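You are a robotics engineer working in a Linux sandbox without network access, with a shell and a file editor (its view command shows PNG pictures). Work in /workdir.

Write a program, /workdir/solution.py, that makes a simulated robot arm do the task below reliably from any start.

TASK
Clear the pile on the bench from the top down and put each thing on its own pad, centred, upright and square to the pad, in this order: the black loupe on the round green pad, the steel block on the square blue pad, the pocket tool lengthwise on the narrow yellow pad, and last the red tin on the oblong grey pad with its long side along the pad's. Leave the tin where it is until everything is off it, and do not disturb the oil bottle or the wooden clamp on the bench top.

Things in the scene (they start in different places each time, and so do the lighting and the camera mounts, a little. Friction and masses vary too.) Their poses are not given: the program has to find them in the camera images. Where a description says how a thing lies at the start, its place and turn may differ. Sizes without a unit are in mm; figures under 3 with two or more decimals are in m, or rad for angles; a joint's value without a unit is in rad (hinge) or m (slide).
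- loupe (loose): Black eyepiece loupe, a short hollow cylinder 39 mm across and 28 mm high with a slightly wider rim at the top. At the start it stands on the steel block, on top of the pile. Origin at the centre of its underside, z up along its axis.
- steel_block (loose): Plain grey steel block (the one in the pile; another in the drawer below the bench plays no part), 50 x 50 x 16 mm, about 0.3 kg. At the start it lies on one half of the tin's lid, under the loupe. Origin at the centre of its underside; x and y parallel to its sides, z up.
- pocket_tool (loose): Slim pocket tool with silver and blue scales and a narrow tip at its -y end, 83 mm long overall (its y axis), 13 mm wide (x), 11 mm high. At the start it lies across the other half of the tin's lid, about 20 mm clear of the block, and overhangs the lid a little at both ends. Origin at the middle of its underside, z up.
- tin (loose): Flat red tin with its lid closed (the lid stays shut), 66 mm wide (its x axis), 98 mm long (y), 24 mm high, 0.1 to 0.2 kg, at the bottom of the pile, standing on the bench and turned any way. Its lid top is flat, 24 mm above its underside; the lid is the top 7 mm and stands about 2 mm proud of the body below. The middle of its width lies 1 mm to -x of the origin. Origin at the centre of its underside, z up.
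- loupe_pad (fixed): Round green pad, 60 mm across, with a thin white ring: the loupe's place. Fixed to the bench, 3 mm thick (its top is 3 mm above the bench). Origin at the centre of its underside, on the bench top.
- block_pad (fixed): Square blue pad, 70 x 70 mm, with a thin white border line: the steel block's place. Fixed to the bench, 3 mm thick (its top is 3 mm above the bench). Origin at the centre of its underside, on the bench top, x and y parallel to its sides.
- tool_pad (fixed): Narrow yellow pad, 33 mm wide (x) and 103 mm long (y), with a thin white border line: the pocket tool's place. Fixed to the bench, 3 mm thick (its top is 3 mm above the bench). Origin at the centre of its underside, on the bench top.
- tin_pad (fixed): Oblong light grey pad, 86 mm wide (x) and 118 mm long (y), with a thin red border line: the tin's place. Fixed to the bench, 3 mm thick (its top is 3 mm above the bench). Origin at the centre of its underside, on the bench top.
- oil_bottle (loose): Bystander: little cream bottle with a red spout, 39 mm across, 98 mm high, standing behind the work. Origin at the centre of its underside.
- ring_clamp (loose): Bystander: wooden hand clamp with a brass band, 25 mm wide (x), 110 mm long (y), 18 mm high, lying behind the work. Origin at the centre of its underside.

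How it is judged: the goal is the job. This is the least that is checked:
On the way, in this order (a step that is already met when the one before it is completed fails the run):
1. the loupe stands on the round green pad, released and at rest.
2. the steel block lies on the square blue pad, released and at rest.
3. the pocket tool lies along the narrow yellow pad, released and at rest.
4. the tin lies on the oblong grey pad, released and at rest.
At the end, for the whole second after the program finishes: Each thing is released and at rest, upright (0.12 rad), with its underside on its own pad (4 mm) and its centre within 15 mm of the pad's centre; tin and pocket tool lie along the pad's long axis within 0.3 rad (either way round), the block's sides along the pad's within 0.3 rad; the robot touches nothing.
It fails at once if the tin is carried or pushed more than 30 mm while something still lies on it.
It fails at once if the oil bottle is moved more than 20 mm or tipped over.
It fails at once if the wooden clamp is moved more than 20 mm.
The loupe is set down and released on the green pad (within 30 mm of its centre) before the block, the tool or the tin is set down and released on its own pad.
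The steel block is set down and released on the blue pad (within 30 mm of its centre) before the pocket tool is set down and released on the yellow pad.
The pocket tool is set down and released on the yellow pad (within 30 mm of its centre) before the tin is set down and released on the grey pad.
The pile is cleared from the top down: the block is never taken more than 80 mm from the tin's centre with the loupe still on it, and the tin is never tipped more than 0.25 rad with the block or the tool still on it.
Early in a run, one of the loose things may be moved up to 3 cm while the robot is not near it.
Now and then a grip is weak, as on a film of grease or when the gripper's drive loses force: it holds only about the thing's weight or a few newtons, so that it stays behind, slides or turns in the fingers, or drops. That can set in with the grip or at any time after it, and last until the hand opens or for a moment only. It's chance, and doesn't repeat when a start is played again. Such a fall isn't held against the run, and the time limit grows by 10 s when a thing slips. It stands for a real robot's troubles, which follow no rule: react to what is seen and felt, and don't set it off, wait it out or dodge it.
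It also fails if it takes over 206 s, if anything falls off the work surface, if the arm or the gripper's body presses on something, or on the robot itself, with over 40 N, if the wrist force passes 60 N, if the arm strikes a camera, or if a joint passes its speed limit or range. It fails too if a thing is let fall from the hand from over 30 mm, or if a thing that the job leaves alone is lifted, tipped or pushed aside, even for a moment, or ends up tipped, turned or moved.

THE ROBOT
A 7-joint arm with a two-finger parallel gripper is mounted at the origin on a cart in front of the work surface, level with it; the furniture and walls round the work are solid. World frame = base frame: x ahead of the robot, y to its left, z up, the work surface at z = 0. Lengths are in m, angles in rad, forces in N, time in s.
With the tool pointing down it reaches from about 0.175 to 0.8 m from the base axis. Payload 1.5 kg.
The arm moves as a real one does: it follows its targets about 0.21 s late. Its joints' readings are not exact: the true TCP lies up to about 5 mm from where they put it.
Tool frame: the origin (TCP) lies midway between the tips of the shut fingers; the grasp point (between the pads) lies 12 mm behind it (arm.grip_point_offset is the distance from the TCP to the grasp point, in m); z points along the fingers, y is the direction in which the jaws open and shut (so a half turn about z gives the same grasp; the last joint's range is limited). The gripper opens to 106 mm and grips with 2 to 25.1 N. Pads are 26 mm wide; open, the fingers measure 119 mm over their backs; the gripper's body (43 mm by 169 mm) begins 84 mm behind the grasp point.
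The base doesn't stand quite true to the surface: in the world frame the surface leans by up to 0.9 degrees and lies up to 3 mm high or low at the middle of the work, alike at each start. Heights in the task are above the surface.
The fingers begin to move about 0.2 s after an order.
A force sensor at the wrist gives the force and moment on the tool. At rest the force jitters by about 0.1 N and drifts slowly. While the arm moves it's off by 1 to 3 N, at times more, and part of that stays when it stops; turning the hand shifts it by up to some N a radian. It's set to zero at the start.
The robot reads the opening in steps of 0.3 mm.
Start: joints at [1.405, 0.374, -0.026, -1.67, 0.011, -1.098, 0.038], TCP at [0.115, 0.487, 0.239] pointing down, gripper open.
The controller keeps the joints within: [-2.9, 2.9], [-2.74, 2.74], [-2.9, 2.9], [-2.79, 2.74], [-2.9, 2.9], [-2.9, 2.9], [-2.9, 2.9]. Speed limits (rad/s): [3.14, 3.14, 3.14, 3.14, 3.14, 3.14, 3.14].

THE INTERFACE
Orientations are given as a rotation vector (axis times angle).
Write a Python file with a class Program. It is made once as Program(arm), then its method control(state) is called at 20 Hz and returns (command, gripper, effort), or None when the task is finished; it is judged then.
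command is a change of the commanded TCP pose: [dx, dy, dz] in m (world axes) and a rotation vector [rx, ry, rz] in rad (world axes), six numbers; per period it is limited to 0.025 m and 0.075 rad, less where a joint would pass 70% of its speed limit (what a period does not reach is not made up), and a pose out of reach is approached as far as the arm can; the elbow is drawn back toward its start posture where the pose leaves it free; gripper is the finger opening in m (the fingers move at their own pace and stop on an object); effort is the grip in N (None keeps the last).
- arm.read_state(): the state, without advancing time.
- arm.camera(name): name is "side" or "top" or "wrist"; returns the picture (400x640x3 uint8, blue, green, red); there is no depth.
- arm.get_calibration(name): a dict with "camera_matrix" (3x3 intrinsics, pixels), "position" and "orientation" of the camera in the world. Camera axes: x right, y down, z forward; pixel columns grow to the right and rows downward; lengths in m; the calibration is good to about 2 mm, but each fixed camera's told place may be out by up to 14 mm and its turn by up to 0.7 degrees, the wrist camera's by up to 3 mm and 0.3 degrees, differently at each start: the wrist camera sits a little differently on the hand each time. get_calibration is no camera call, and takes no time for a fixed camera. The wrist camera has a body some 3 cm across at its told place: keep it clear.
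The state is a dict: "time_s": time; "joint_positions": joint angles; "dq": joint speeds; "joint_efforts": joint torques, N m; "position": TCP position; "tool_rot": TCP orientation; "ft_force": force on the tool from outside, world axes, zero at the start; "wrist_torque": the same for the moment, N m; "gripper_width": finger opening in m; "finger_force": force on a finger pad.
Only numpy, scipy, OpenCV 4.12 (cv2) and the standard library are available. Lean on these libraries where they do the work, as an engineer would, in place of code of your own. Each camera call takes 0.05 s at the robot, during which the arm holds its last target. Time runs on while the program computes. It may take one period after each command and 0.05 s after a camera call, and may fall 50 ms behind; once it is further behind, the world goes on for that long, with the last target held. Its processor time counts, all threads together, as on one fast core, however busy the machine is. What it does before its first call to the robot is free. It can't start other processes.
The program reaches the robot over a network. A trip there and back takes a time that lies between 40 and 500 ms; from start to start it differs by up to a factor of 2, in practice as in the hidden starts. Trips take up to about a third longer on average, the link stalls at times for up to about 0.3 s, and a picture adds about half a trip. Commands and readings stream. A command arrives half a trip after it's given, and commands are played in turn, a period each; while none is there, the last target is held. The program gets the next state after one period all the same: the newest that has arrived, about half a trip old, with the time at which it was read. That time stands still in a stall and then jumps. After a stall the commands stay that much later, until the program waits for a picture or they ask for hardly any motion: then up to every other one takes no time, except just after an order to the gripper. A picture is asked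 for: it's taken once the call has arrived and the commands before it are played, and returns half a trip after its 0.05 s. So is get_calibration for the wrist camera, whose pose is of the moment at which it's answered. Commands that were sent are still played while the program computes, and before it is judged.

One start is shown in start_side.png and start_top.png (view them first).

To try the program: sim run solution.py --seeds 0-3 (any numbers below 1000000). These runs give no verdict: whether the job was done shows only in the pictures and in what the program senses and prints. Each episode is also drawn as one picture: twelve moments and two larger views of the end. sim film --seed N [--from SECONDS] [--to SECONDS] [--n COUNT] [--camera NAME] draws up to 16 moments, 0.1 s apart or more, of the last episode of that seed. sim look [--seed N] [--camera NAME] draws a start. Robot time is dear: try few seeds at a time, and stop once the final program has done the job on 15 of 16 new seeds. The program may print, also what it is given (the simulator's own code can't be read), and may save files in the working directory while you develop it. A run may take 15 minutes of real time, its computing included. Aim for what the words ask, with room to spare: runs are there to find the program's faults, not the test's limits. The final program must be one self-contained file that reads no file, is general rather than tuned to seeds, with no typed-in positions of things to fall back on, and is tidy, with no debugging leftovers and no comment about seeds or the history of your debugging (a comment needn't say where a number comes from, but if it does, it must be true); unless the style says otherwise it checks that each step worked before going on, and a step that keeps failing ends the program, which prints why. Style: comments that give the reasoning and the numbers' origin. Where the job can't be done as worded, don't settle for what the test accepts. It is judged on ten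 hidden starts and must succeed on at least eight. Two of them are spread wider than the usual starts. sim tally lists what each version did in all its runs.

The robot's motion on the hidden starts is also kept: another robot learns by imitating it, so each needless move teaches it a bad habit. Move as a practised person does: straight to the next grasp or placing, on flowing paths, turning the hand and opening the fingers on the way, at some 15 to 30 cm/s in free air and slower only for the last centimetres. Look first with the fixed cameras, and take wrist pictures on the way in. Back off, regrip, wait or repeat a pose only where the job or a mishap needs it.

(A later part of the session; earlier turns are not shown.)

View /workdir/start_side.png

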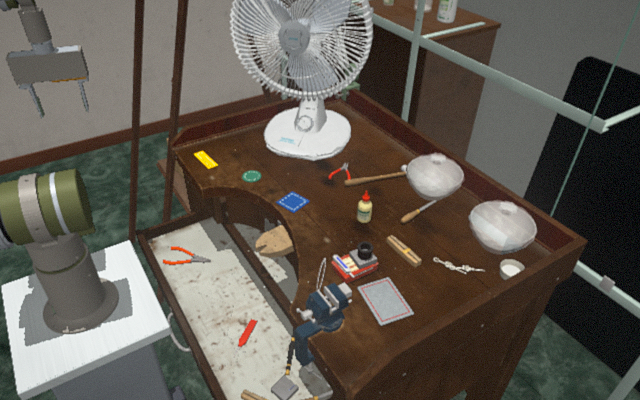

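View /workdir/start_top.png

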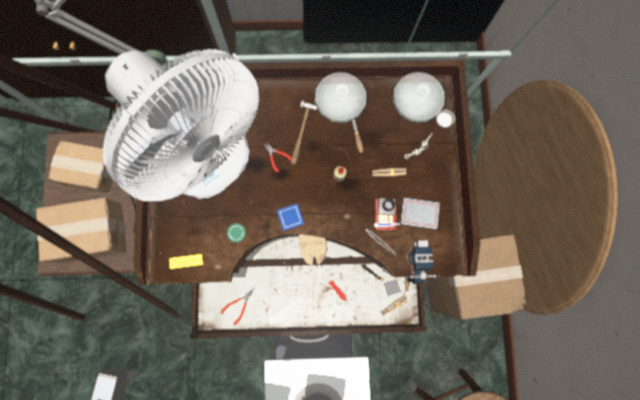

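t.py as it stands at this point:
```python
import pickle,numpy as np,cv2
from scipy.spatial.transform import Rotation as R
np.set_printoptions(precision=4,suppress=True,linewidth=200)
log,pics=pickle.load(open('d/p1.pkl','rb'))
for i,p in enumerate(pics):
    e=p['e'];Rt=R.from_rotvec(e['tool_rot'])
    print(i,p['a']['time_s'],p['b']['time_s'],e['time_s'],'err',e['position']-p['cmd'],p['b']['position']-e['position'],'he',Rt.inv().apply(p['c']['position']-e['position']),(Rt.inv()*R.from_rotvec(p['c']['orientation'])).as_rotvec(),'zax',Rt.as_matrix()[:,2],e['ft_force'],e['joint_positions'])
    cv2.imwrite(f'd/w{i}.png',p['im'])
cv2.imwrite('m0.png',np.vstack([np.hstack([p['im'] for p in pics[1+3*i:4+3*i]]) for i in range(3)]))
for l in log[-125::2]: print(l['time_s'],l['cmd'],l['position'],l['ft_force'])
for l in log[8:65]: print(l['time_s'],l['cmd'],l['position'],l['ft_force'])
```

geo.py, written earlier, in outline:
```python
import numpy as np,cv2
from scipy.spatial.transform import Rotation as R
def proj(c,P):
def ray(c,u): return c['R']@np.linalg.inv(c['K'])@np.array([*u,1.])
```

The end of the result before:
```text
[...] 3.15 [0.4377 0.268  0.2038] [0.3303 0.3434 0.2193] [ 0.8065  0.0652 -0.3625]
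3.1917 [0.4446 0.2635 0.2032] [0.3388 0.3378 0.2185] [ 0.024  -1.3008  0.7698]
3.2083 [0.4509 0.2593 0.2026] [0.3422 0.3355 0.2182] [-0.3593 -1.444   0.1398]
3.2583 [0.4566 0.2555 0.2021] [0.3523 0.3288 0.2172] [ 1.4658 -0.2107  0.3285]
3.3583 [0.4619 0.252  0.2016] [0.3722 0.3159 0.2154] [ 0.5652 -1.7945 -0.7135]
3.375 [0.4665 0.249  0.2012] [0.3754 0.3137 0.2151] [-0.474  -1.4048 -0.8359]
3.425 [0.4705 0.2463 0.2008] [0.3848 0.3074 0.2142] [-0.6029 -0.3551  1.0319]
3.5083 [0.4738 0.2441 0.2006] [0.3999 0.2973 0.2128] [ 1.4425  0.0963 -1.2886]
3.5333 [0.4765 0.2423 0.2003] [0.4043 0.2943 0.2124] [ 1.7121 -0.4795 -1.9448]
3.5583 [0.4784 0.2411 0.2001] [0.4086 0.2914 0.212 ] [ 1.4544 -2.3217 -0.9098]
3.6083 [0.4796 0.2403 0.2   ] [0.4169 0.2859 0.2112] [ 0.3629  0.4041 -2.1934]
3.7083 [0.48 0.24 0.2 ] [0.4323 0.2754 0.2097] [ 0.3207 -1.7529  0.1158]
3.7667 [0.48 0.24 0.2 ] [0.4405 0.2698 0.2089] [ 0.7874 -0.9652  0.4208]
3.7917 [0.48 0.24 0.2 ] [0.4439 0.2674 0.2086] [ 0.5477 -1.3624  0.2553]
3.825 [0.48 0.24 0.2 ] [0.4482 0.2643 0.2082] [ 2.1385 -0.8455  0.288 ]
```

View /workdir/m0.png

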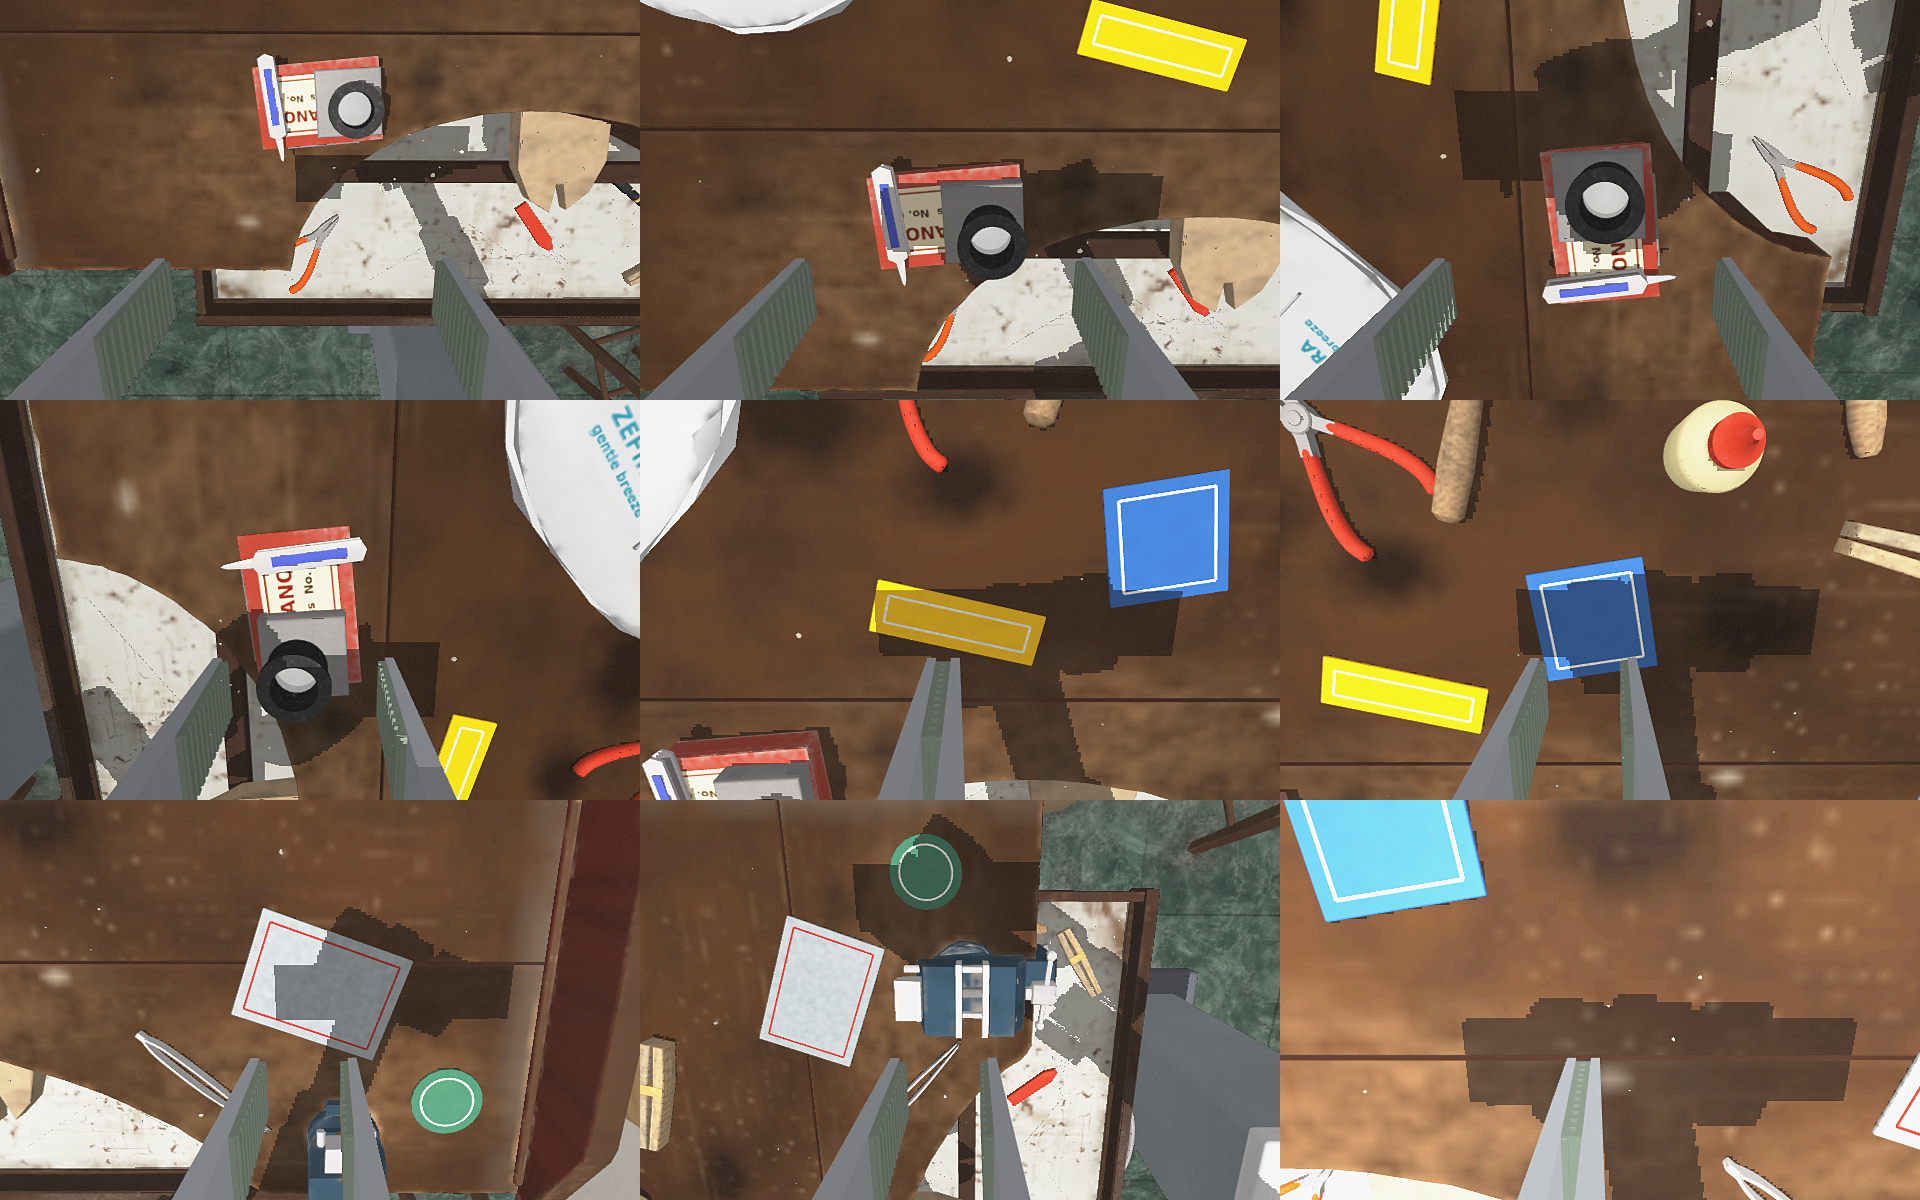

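```bash
cd /workdir; cat > t.py <<E
import pickle,numpy as np,cv2
from scipy.spatial.transform import Rotation as R
from scipy.optimize import least_squares
np.set_printoptions(precision=4,suppress=True,linewidth=200)
log,pics=pickle.load(open('d/p1.pkl','rb'))
cr=[(1,240,30),(2,215,140),(3,240,130),(4,210,115),(4,210,180),(9,220,240)]
t=[cv2.resize(pics[i]['im'][y:y+160,x:x+180],None,fx=3.5,fy=3.5,interpolation=cv2.INTER_CUBIC) for i,x,y in cr]
cv2.imwrite('m0.png',np.vstack([np.hstack(t[:3]),np.hstack(t[3:])]))
Q=np.array([l['joint_positions'] for l in log[::5]]);P=np.array([l['position'] for l in log[::5]]);RR=R.from_rotvec([l['tool_rot'] for l in log[::5]])
import itertools
for sg in itertools.product([1,-1],repeat=6):
    r=R.identity(len(Q));Ms=[]
    for j,(ax,s) in enumerate(zip('zyzyzyz',(1,)+sg)):
        r=r*R.from_euler(ax,s*Q[:,j:j+1]); Ms.append(r.as_matrix())
    d=r.inv()*RR; e=(d*d[0].inv()).magnitude().max()
    if e<.02:
        print(sg,e,d[0].as_rotvec())
        cols=[np.tile([0,0,1.],(len(Q),1))]+[Ms[1][:,:,2],Ms[3][:,:,2],Ms[5][:,:,2],Ms[0][:,:,0],Ms[0][:,:,1],Ms[2][:,:,0],Ms[2][:,:,1],Ms[3][:,:,0],Ms[4][:,:,1],Ms[5][:,:,0]]
        A=np.stack(cols,-1).reshape(-1,len(cols)); x=np.linalg.lstsq(A,P.ravel(),rcond=None)[0]; print(x,np.abs(A@x-P.ravel()).max())
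for l in log[60:130]: print(l['time_s'],l['cmd'],l['position']-[.0019,.0035,.0059])
g=[(l['time_s'],l['g'],round(l['gripper_width'],4),round(l['finger_force'],1)) for l in log]
k=[i for i in range(1,len(g)) if g[i][1]!=g[i-1][1]]
for i in k[:3]: print(g[i:i+30])
E
python3 t.py
```

View /workdir/m0.png

View /workdir/pics/film_2_0.png

```text
(1, 1, -1, 1, -1, 1) 1.2690865645388569e-15 [-0.      0.      3.1416]
[ 0.2866  0.4666  0.3727  0.3136  0.      0.0971 -0.     -0.0745 -0.     -0.0465 -0.    ] 4.579669976578771e-16
3.6083 [0.4796 0.2403 0.2   ] [0.415  0.2824 0.2053]
3.7083 [0.48 0.24 0.2 ] [0.4304 0.2719 0.2038]
3.7667 [0.48 0.24 0.2 ] [0.4386 0.2663 0.203 ]
3.7917 [0.48 0.24 0.2 ] [0.442  0.2639 0.2027]
3.825 [0.48 0.24 0.2 ] [0.4463 0.2608 0.2023]
3.875 [0.48 0.24 0.2 ] [0.4524 0.2563 0.2019]
3.9667 [0.48 0.24 0.2 ] [0.4619 0.2505 0.2011]
4.0167 [0.48 0.24 0.2 ] [0.4661 0.2483 0.2008]
4.05 [0.48 0.24 0.2 ] [0.4685 0.2469 0.2005]
4.0917 [0.48 0.24 0.2 ] [0.4712 0.2453 0.2003]
4.15 [0.4814 0.2399 0.1984] [0.4742 0.2434 0.2001]
5.0 [0.4852 0.2396 0.1941] [0.48 0.24 0.2 ]
5.05 [0.4909 0.2392 0.1875] [0.4799 0.24   0.2   ]
5.1167 [0.4981 0.2387 0.1793] [0.4799 0.24   0.2   ]
5.1667 [0.5063 0.2381 0.1699] [0.4799 0.24   0.2   ]
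5.2167 [0.515  0.2375 0.16  ] [0.48   0.2399 0.2   ]
5.2583 [0.5237 0.2369 0.1501] [0.4799 0.2399 0.1999]
5.3083 [0.5319 0.2363 0.1407] [0.4799 0.2399 0.2   ]
5.3583 [0.5391 0.2358 0.1325] [0.48 0.24 0.2 ]
5.4083 [0.5448 0.2354 0.1259] [0.4804 0.2401 0.1998]
5.4667 [0.5486 0.2351 0.1216] [0.4818 0.2401 0.1988]
5.5167 [0.55  0.235 0.12 ] [0.4842 0.2397 0.1955]
5.5333 [0.55  0.235 0.12 ] [0.4854 0.2396 0.194 ]
5.5833 [0.55  0.235 0.12 ] [0.4894 0.2392 0.1888]
5.6667 [0.55  0.235 0.12 ] [0.4982 0.2389 0.1791]
5.7167 [0.55  0.235 0.12 ] [0.5051 0.2386 0.1716]
5.7667 [0.55  0.235 0.12 ] [0.5121 0.2378 0.163 ]
5.8083 [0.55  0.235 0.12 ] [0.5182 0.2372 0.1556]
5.8583 [0.55  0.235 0.12 ] [0.5253 0.2365 0.147 ]
5.9167 [0.55  0.235 0.12 ] [0.5327 0.2355 0.1377]
5.9667 [0.55  0.235 0.12 ] [0.5378 0.2347 0.131 ]
6.8 [0.55   0.235  0.1198] [0.5501 0.2351 0.1198]
6.8833 [0.55   0.235  0.1197] [0.55   0.235  0.1197]
6.95 [0.55   0.235  0.1194] [0.55   0.235  0.1197]
6.9833 [0.55   0.235  0.1191] [0.5499 0.235  0.1198]
7.0333 [0.55   0.235  0.1187] [0.55   0.235  0.1198]
7.0917 [0.55   0.235  0.1183] [0.55   0.2349 0.1199]
7.1417 [0.55   0.235  0.1178] [0.55   0.2349 0.1199]
7.1917 [0.55   0.235  0.1173] [0.5499 0.235  0.1199]
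7.2417 [0.55   0.235  0.1167] [0.5499 0.235  0.1199]
7.2833 [0.55   0.235  0.1161] [0.55   0.2349 0.1199]
7.3417 [0.55   0.235  0.1155] [0.55   0.2349 0.1198]
7.3917 [0.55   0.235  0.1148] [0.55   0.235  0.1199]
7.4417 [0.55   0.235  0.1141] [0.5501 0.2348 0.1199]
7.4917 [0.55   0.235  0.1134] [0.55   0.2345 0.1199]
7.5417 [0.55   0.235  0.1127] [0.5497 0.2342 0.1194]
7.5917 [0.55   0.235  0.1119] [0.5492 0.2339 0.1187]
7.625 [0.55   0.235  0.1112] [0.5492 0.234  0.1184]
7.675 [0.55   0.235  0.1104] [0.5493 0.234  0.1181]
7.725 [0.55   0.235  0.1096] [0.5493 0.2341 0.1176]
7.7917 [0.55   0.235  0.1088] [0.5494 0.2341 0.1169]
7.8417 [0.55   0.235  0.1081] [0.5495 0.2342 0.1163]
7.8917 [0.55   0.235  0.1073] [0.5496 0.2343 0.1156]
7.9333 [0.55   0.235  0.1066] [0.5496 0.2343 0.1151]
7.9833 [0.55   0.235  0.1059] [0.5495 0.2343 0.1144]
8.025 [0.55   0.235  0.1052] [0.5495 0.2344 0.1138]
8.0583 [0.55   0.235  0.1045] [0.5495 0.2344 0.1133]
8.1083 [0.55   0.235  0.1039] [0.5495 0.2344 0.1127]
8.1917 [0.55   0.235  0.1033] [0.5495 0.2344 0.1114]
8.225 [0.55   0.235  0.1027] [0.5494 0.2344 0.1109]
8.275 [0.55   0.235  0.1022] [0.5494 0.2345 0.1102]
8.325 [0.55   0.235  0.1017] [0.5494 0.2345 0.1094]
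8.3917 [0.55   0.235  0.1013] [0.5494 0.2345 0.1083]
8.4417 [0.55   0.235  0.1009] [0.5494 0.2346 0.1076]
8.4833 [0.55   0.235  0.1006] [0.5494 0.2346 0.1069]
8.5333 [0.55   0.235  0.1003] [0.5494 0.2346 0.1062]
8.5917 [0.55   0.235  0.1002] [0.5493 0.2347 0.1053]
8.6417 [0.55  0.235 0.1  ] [0.5494 0.2347 0.1046]
8.6917 [0.55  0.235 0.1  ] [0.5494 0.2347 0.104 ]
8.7167 [0.55  0.235 0.1  ] [0.5494 0.2347 0.1037]
[(9.1417, 0.06, 0.106, 0.0), (9.9917, 0.06, 0.106, 0.0), (10.0417, 0.06, 0.106, 0.0), (10.0917, 0.06, 0.106, 0.0), (10.1417, 0.06, 0.106, 0.0), (10.1917, 0.06, 0.106, 0.0), (10.2417, 0.06, 0.106, 0.0), (10.3167, 0.06, 0.106, 0.0), (10.3583, 0.06, 0.106, 0.0), (10.4083, 0.06, 0.106, 0.0), (10.4583, 0.06, 0.1051, 0.0), (10.5083, 0.06, 0.0986, 0.0), (10.5417, 0.06, 0.0921, 0.0), (10.5917, 0.06, 0.0817, 0.0), (10.6583, 0.06, 0.0678, 0.0), (10.7083, 0.06, 0.0628, 0.0), (10.7583, 0.06, 0.061, 0.0), (10.8083, 0.06, 0.0604, 0.0), (10.8583, 0.06, 0.0601, 0.0), (10.875, 0.06, 0.0601, 0.0), (10.925, 0.06, 0.0601, 0.0), (11.0083, 0.06, 0.0601, 0.0), (11.0583, 0.06, 0.0601, 0.0), (11.1083, 0.06, 0.0601, 0.0), (11.1333, 0.06, 0.0601, 0.0), (11.1667, 0.06, 0.0601, 0.0), (11.2583, 0.06, 0.0601, 0.0), (11.3, 0.06, 0.0601, 0.0), (11.35, 0.06, 0.0601, 0.0), (11.3917, 0.06, 0.0601, 0.0)]
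[(14.225, 0.0, 0.0601, 0.0), (15.1417, 0.0, 0.0601, 0.0), (15.1833, 0.0, 0.0601, 0.0), (15.2083, 0.0, 0.0601, 0.0), (15.2583, 0.0, 0.0601, 0.0), (15.3333, 0.0, 0.0601, 0.0), (15.3833, 0.0, 0.0601, 0.0), (15.4333, 0.0, 0.0601, 0.0), (15.4917, 0.0, 0.0601, 0.0), (15.5333, 0.0, 0.0601, 0.0), (15.5667, 0.0, 0.0601, 0.0), (15.65, 0.0, 0.0583, 0.0), (15.7, 0.0, 0.0509, 0.0), (15.725, 0.0, 0.0462, 0.0), (15.775, 0.0, 0.0358, 0.0), (15.8417, 0.0, 0.0213, 0.0), (15.8917, 0.0, 0.0101, 0.0), (15.9417, 0.0, 0.0036, 0.0), (15.9833, 0.0, 0.0015, 0.0), (16.0333, 0.0, 0.0006, 0.0), (16.0583, 0.0, 0.0006, 0.0), (16.1083, 0.0, 0.0006, 0.0), (16.1667, 0.0, 0.0006, 0.0), (16.2167, 0.0, 0.0006, 0.0), (16.2833, 0.0, 0.0006, 0.0), (16.3417, 0.0, 0.0006, 0.0), (16.4, 0.0, 0.0006, 0.0), (16.4, 0.0, 0.0006, 0.0), (16.4833, 0.0, 0.0006, 0.0), (16.5333, 0.0, 0.0006, 0.0)]
[(17.4333, 0.03, 0.0006, 0.0), (18.2833, 0.03, 0.0006, 0.0), (18.325, 0.03, 0.0006, 0.0), (18.375, 0.03, 0.0006, 0.0), (18.375, 0.03, 0.0006, 0.0), (18.4833, 0.03, 0.0006, 0.0), (18.5333, 0.03, 0.0006, 0.0), (18.575, 0.03, 0.0006, 0.0), (18.625, 0.03, 0.0006, 0.0), (18.65, 0.03, 0.0006, 0.0), (18.7, 0.03, 0.0006, 0.0), (18.7583, 0.03, 0.0065, 0.0), (18.8083, 0.03, 0.016, 0.0), (18.8667, 0.03, 0.0255, 0.0), (18.925, 0.03, 0.0287, 0.0), (18.975, 0.03, 0.0296, 0.0), (19.0167, 0.03, 0.0299, 0.0), (19.0667, 0.03, 0.0299, 0.0), (19.1333, 0.03, 0.0299, 0.0), (19.1833, 0.03, 0.0299, 0.0), (19.2333, 0.03, 0.0299, 0.0), (19.275, 0.03, 0.0299, 0.0), (19.325, 0.03, 0.0299, 0.0), (19.375, 0.03, 0.0299, 0.0), (19.4333, 0.03, 0.0299, 0.0), (20.3417, 0.03, 0.0299, 0.0), (20.375, 0.03, 0.0299, 0.0), (20.425, 0.03, 0.0299, 0.0), (20.475, 0.03, 0.0299, 0.0), (20.525, 0.03, 0.0299, 0.0)]
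```

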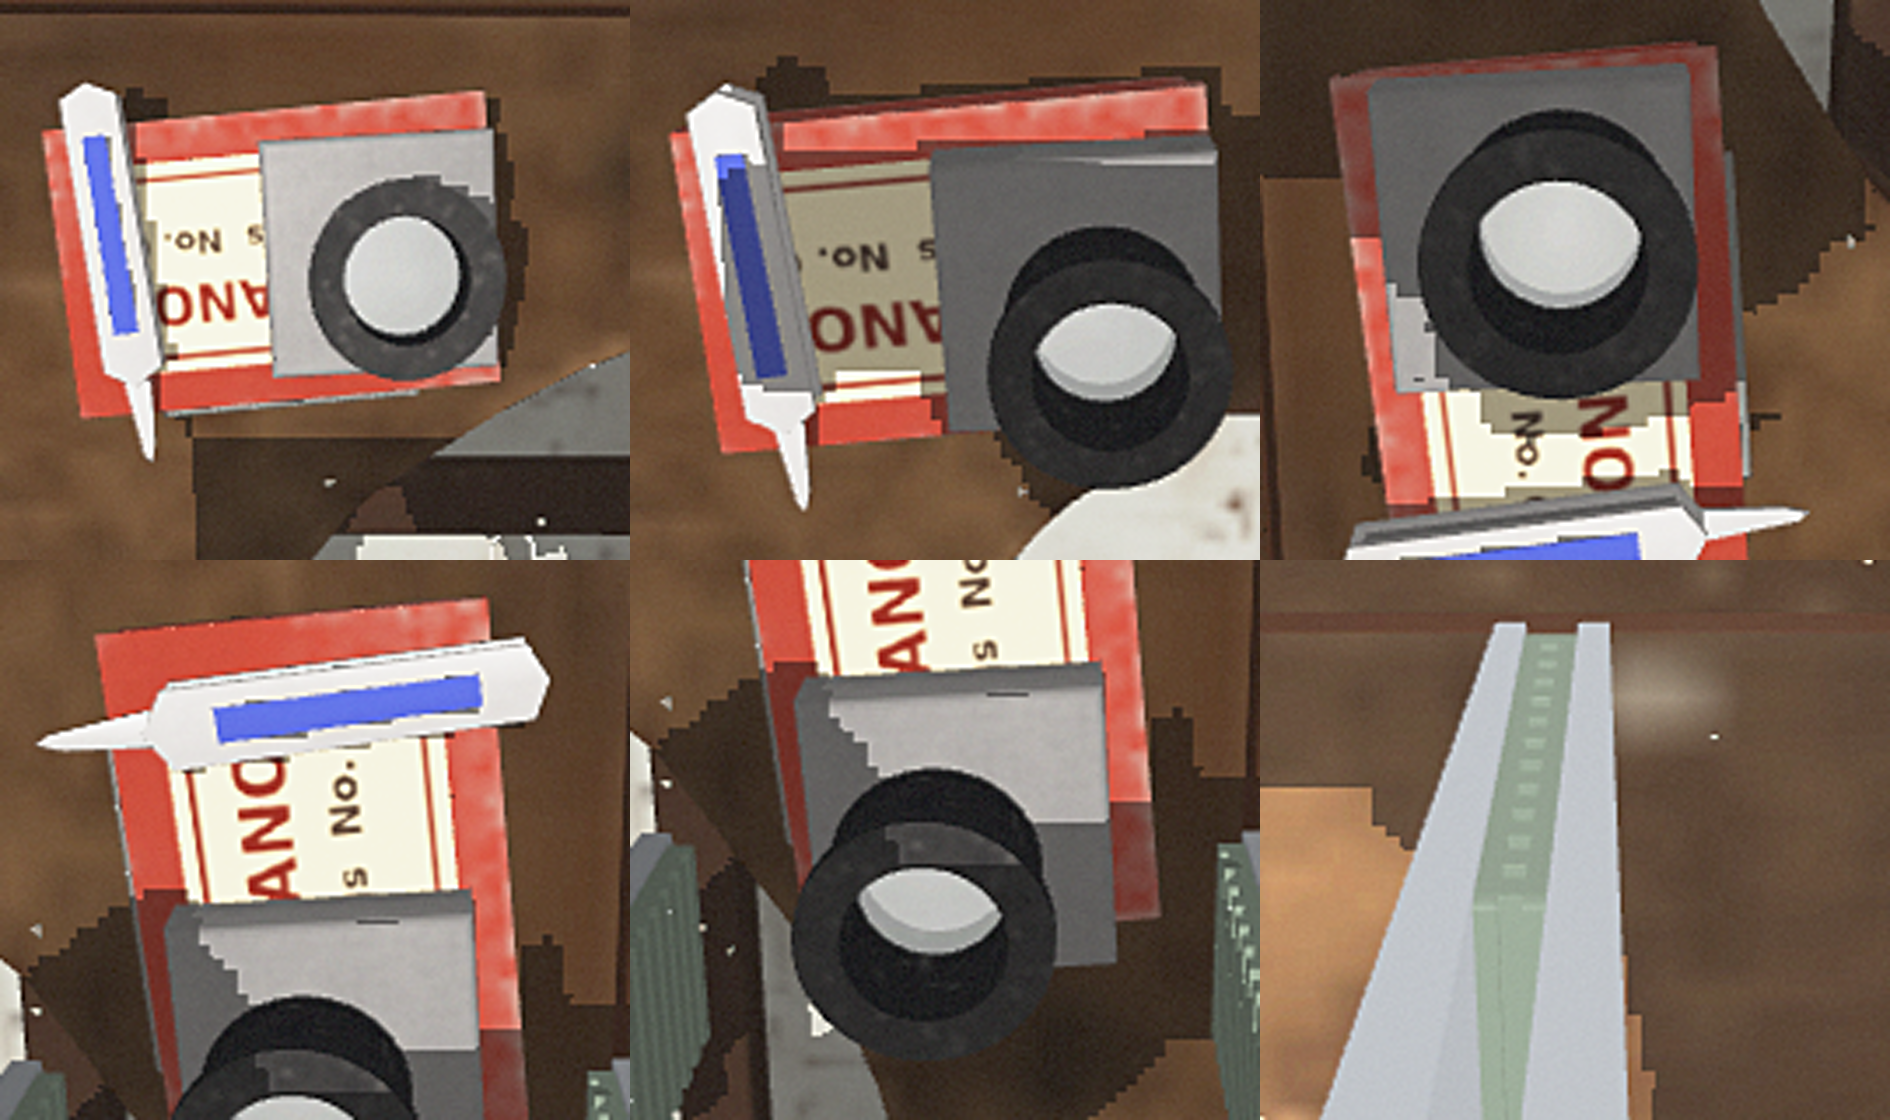

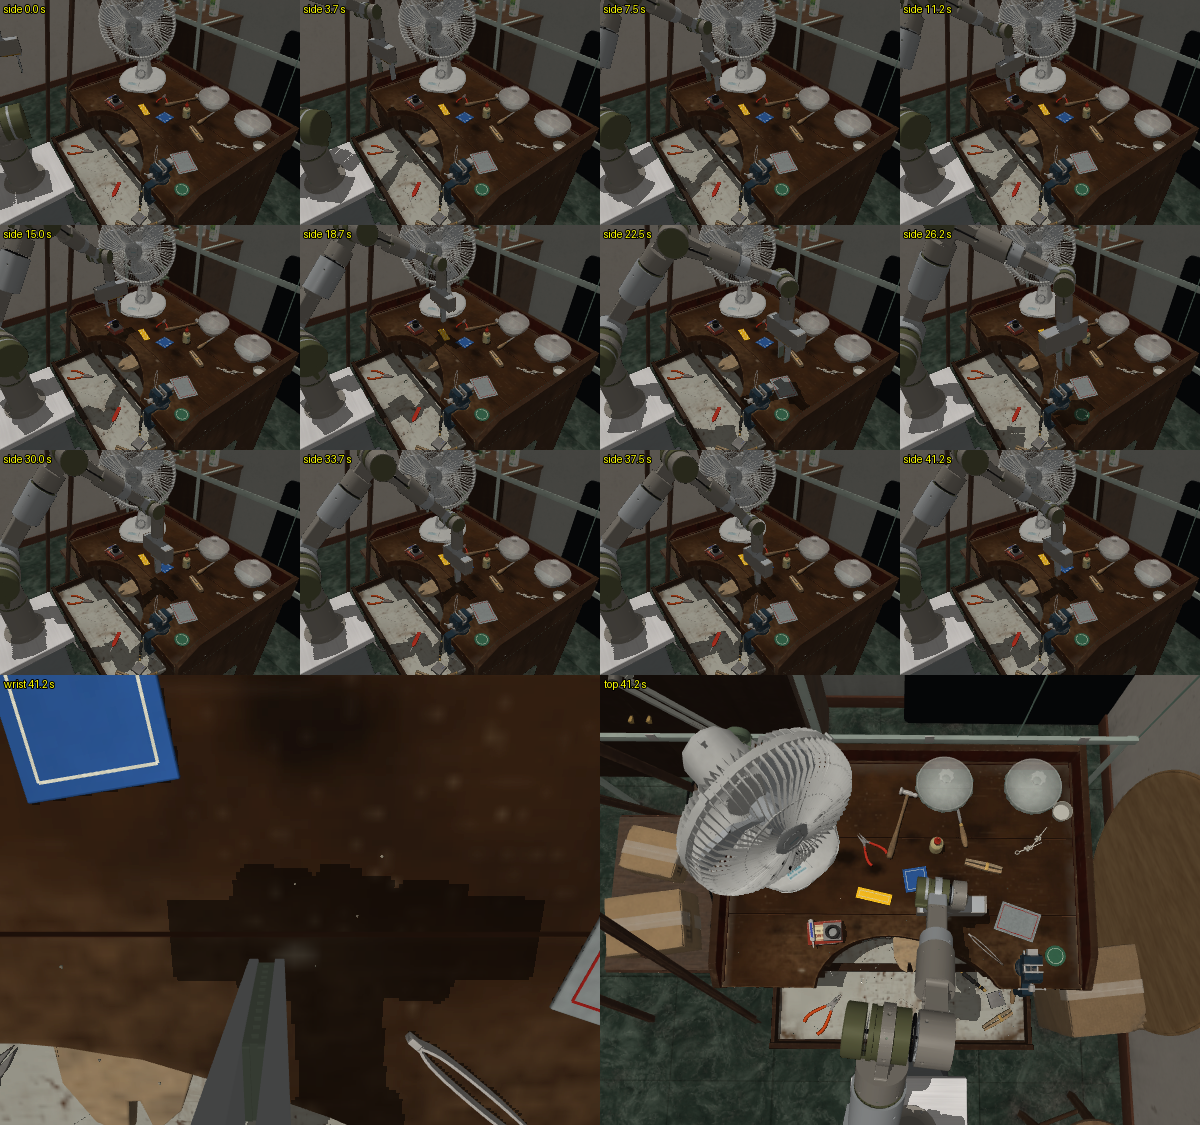

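```bash
cd /workdir; cat > t.py <<E
import pickle,numpy as np,cv2
from scipy.spatial.transform import Rotation as R
from geo import proj
log,pics=pickle.load(open('d/p1.pkl','rb'))
def cam(i): c=pics[i]['c']; return dict(K=c['camera_matrix'],p=c['position'],R=R.from_rotvec(c['orientation']).as_matrix())
def rect(i,x,y,z,h=.06,res=.00025):
    X,Y=np.meshgrid(x-np.arange(-h,h,res),y-np.arange(-h,h,res),indexing='ij')
    u=proj(cam(i),np.stack([X,Y,0*X+z],-1)).astype('f4')
    r=cv2.remap(pics[i]['im'],u[...,0],u[...,1],cv2.INTER_CUBIC)
    r[::40,::4]=(0,255,0); r[::4,::40]=(0,255,0); return r
rows=[np.hstack([rect(i,.545,.235,z) for i in (1,2,3,4)]) for z in (.024,.035,.068)]
cv2.imwrite('m0.png',np.vstack(rows))
cv2.imwrite('m1.png',np.vstack([np.hstack([rect(i,.46,-.33,z,.12,.0004) for i,z in ((8,.07),(8,.08),(8,.09))]),np.hstack([rect(5,.655,.105,.003,.075),rect(6,.70,-.02,.003,.075),rect(7,.58,-.31,.003,.075)])]))
E
python3 t.py
```

View /workdir/m0.png

View /workdir/m1.png

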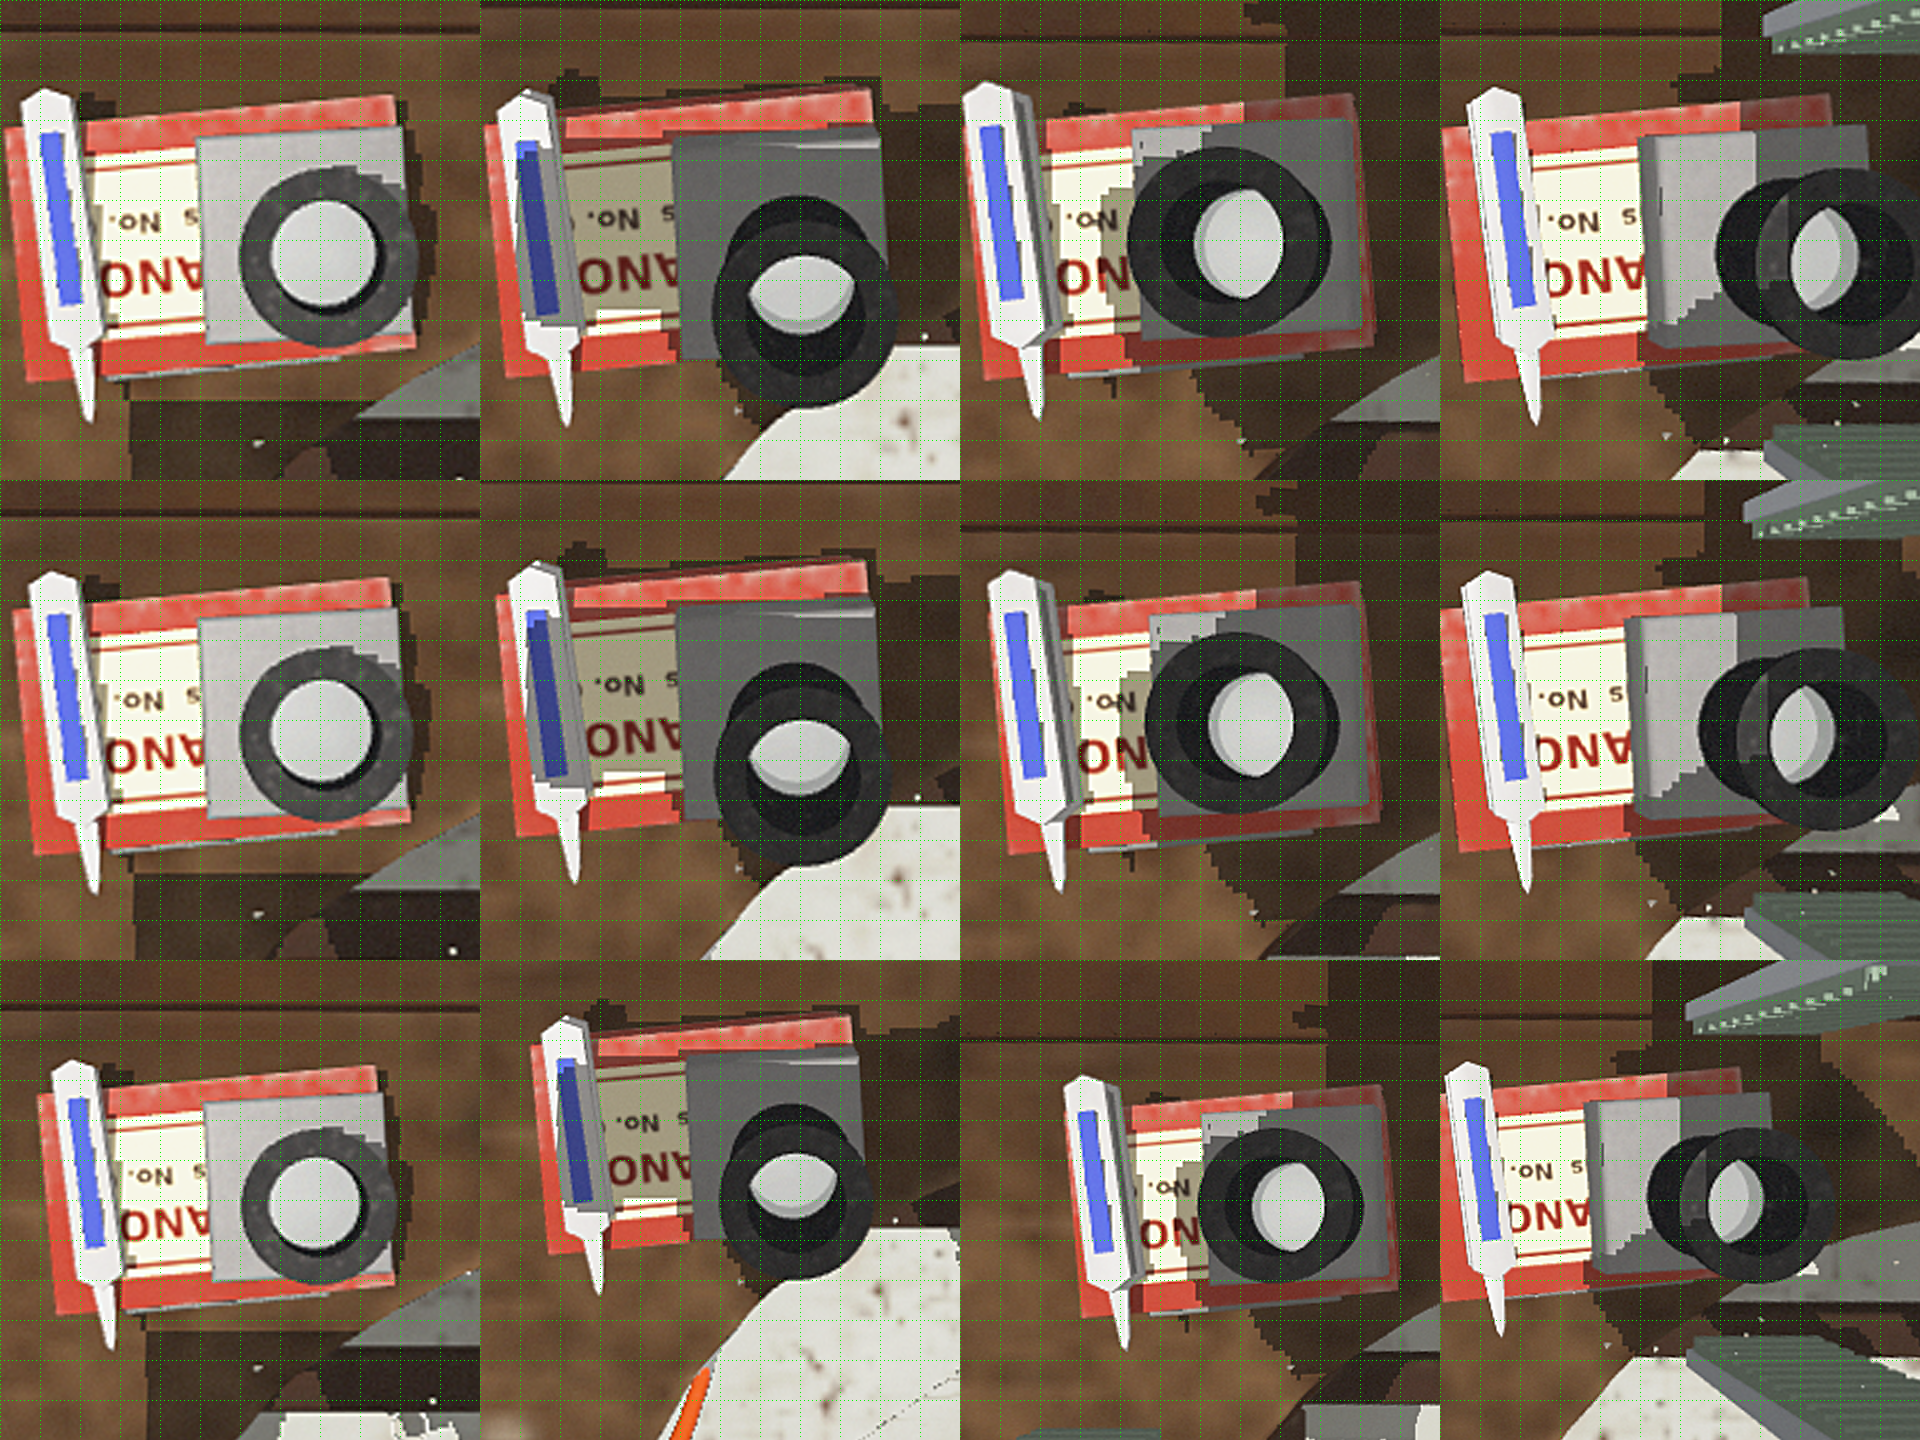

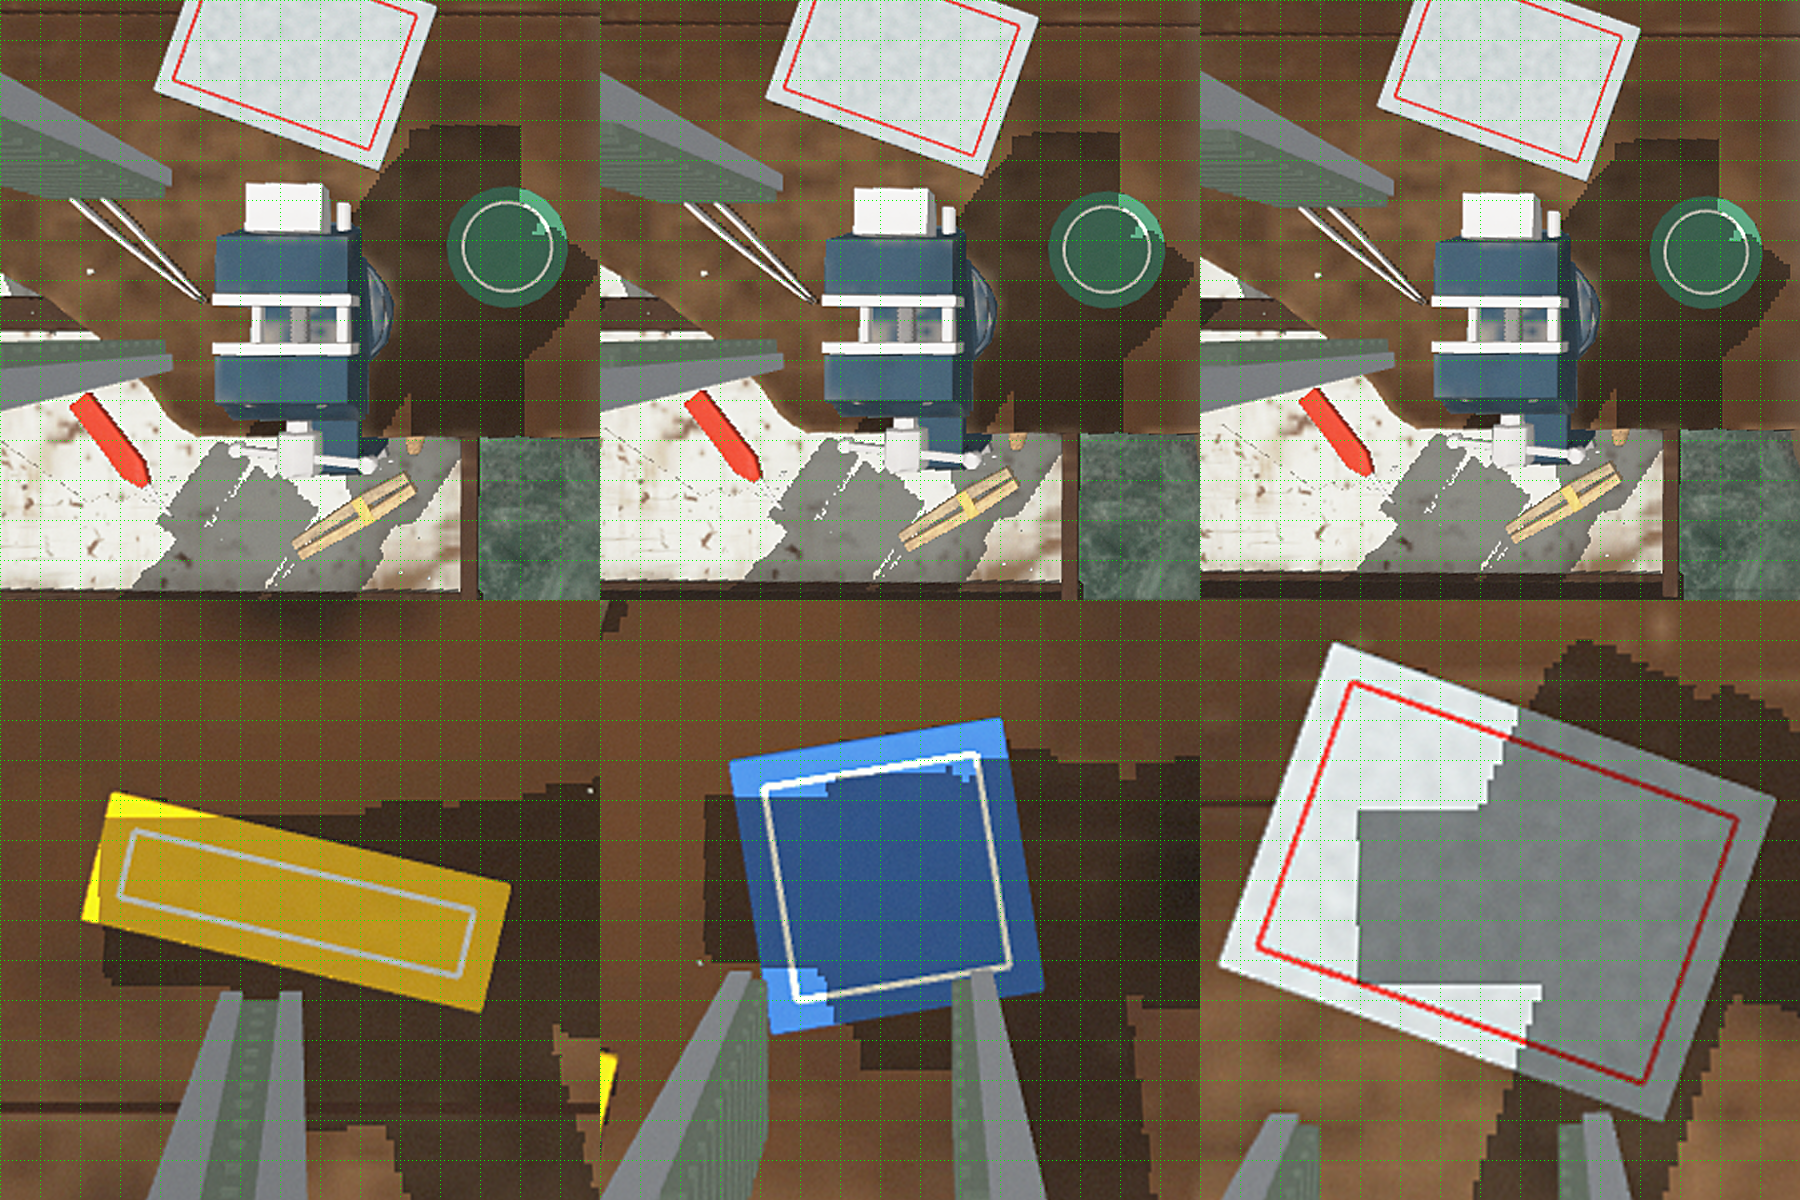

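```bash
cd /workdir; cat > fan.py <<E
from geo import *
from scipy.optimize import least_squares
np.set_printoptions(precision=3,suppress=True,linewidth=200)
# wrist-measured points vs pixels (3x pictures)
W=np.array([[.6545,.106,.003],[.7055,-.0165,.003],[.5845,-.3095,.003],[.4855,-.4165,.003],[.5435,.2145,.068]])
U=dict(top=np.array([(877,600),(991,554),(1269,669),(1372,763),(766,698)]),side=np.array([(922,567),(1038,610),(1143,858),(1132,1008),(764,495)]))
for n,c in (('top',top),('side',side)):
    def mk(x): return dict(c,p=c['p']+x[:3],R=R.from_rotvec(x[3:]).as_matrix()@c['R'])
    f=lambda x: np.r_[(proj(mk(x),W)-(U[n]-1)/3).ravel()/.4,x[:3]/.007,x[3:]/.006]
    s=least_squares(f,np.zeros(6)); print(n,s.x,s.fun[:10]); c.update(mk(s.x))
hub=tri((np.array((652,443))-1)/3,(np.array((866,105))-1)/3); print('hub',hub)
for n,u,v in [('vise jaw',(1305,797),(1020,872)),('vise slide end',(1310,745),(1070,838)),('bottle tip',(1050,445),(1162,522))]: print(n,tri((np.array(u)-1)/3,(np.array(v)-1)/3))
rt=(np.array([(350,450),(365,385),(410,330),(480,262),(560,205),(640,170),(700,160)])-1)/3
rs=(np.array([(678,70),(700,160),(760,240),(840,277),(930,282),(1010,248),(1070,180),(1095,90),(1085,10)])-1)/3
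def circ(x,d=0,r=None):
    a=np.array([np.cos(x[0])*np.cos(x[1]),np.sin(x[0])*np.cos(x[1]),np.sin(x[1])]);e=np.cross(a,[0,0,1]);e/=np.linalg.norm(e);g=np.cross(a,e)
    t=np.linspace(0,2*np.pi,1500)[:,None]; return hub[0]-a*(x[2]-d)+(r or x[3])*(e*np.cos(t)+g*np.sin(t))
def f(x):
    C=circ(x); return np.r_[[np.linalg.norm(proj(c,C)-p,axis=1).min() for c,ps in((top,rt),(side,rs)) for p in ps]]
s=least_squares(f,[-2.4,0,.08,.2],diff_step=1e-2); print(s.x,s.fun,circ(s.x).mean(0))
o=[]
for n,c in (('top',top),('side',side)):
    im=cv2.imread(f'big_{n}.png')
    for d,r in ((0,None),(.03,s.x[3]*.97),(s.x[2]*.7,s.x[3]*.75),(s.x[2],.045)): cv2.polylines(im,[(proj(c,circ(s.x,d,r))*3+1).astype('i4')],0,(0,0,255),1)
    o.append(im[:700,300:1200])
cv2.imwrite('m0.png',np.hstack(o))
import pickle;pickle.dump((top,side),open('d/cams0.pkl','wb'))
E
python3 fan.py
for s in $(seq 40 119); do p=$(sim look --seed $s --camera top | awk '{print $2}'); mv $p looks/top_$s.png; done
```

View /workdir/m0.png

```text
top [-0.003  0.002  0.004 -0.     0.003  0.009] [ 0.177  0.349  0.849  0.202 -0.739 -0.648  0.586 -0.225 -0.886  0.368]
side [-0.002 -0.001  0.001 -0.003 -0.014  0.002] [ 0.251 -1.468  0.139 -0.942 -1.271 -2.742  0.51   2.477  0.471  2.421]
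hub (array([0.713, 0.264, 0.405]), np.float64(0.0019615825408557798))
vise jaw (array([ 0.451, -0.324,  0.084]), np.float64(0.006280637840372024))
vise slide end (array([ 0.498, -0.327,  0.092]), np.float64(0.0019813980642345262))
bottle tip (array([ 0.802, -0.072,  0.095]), np.float64(0.0018451597335269975))
[-2.34   0.1    0.081  0.203] [2.212 4.555 1.092 1.406 2.343 2.348 0.879 1.315 1.886 2.179 0.29  1.285 1.835 1.394 0.812 0.5  ] [0.769 0.322 0.397]
```

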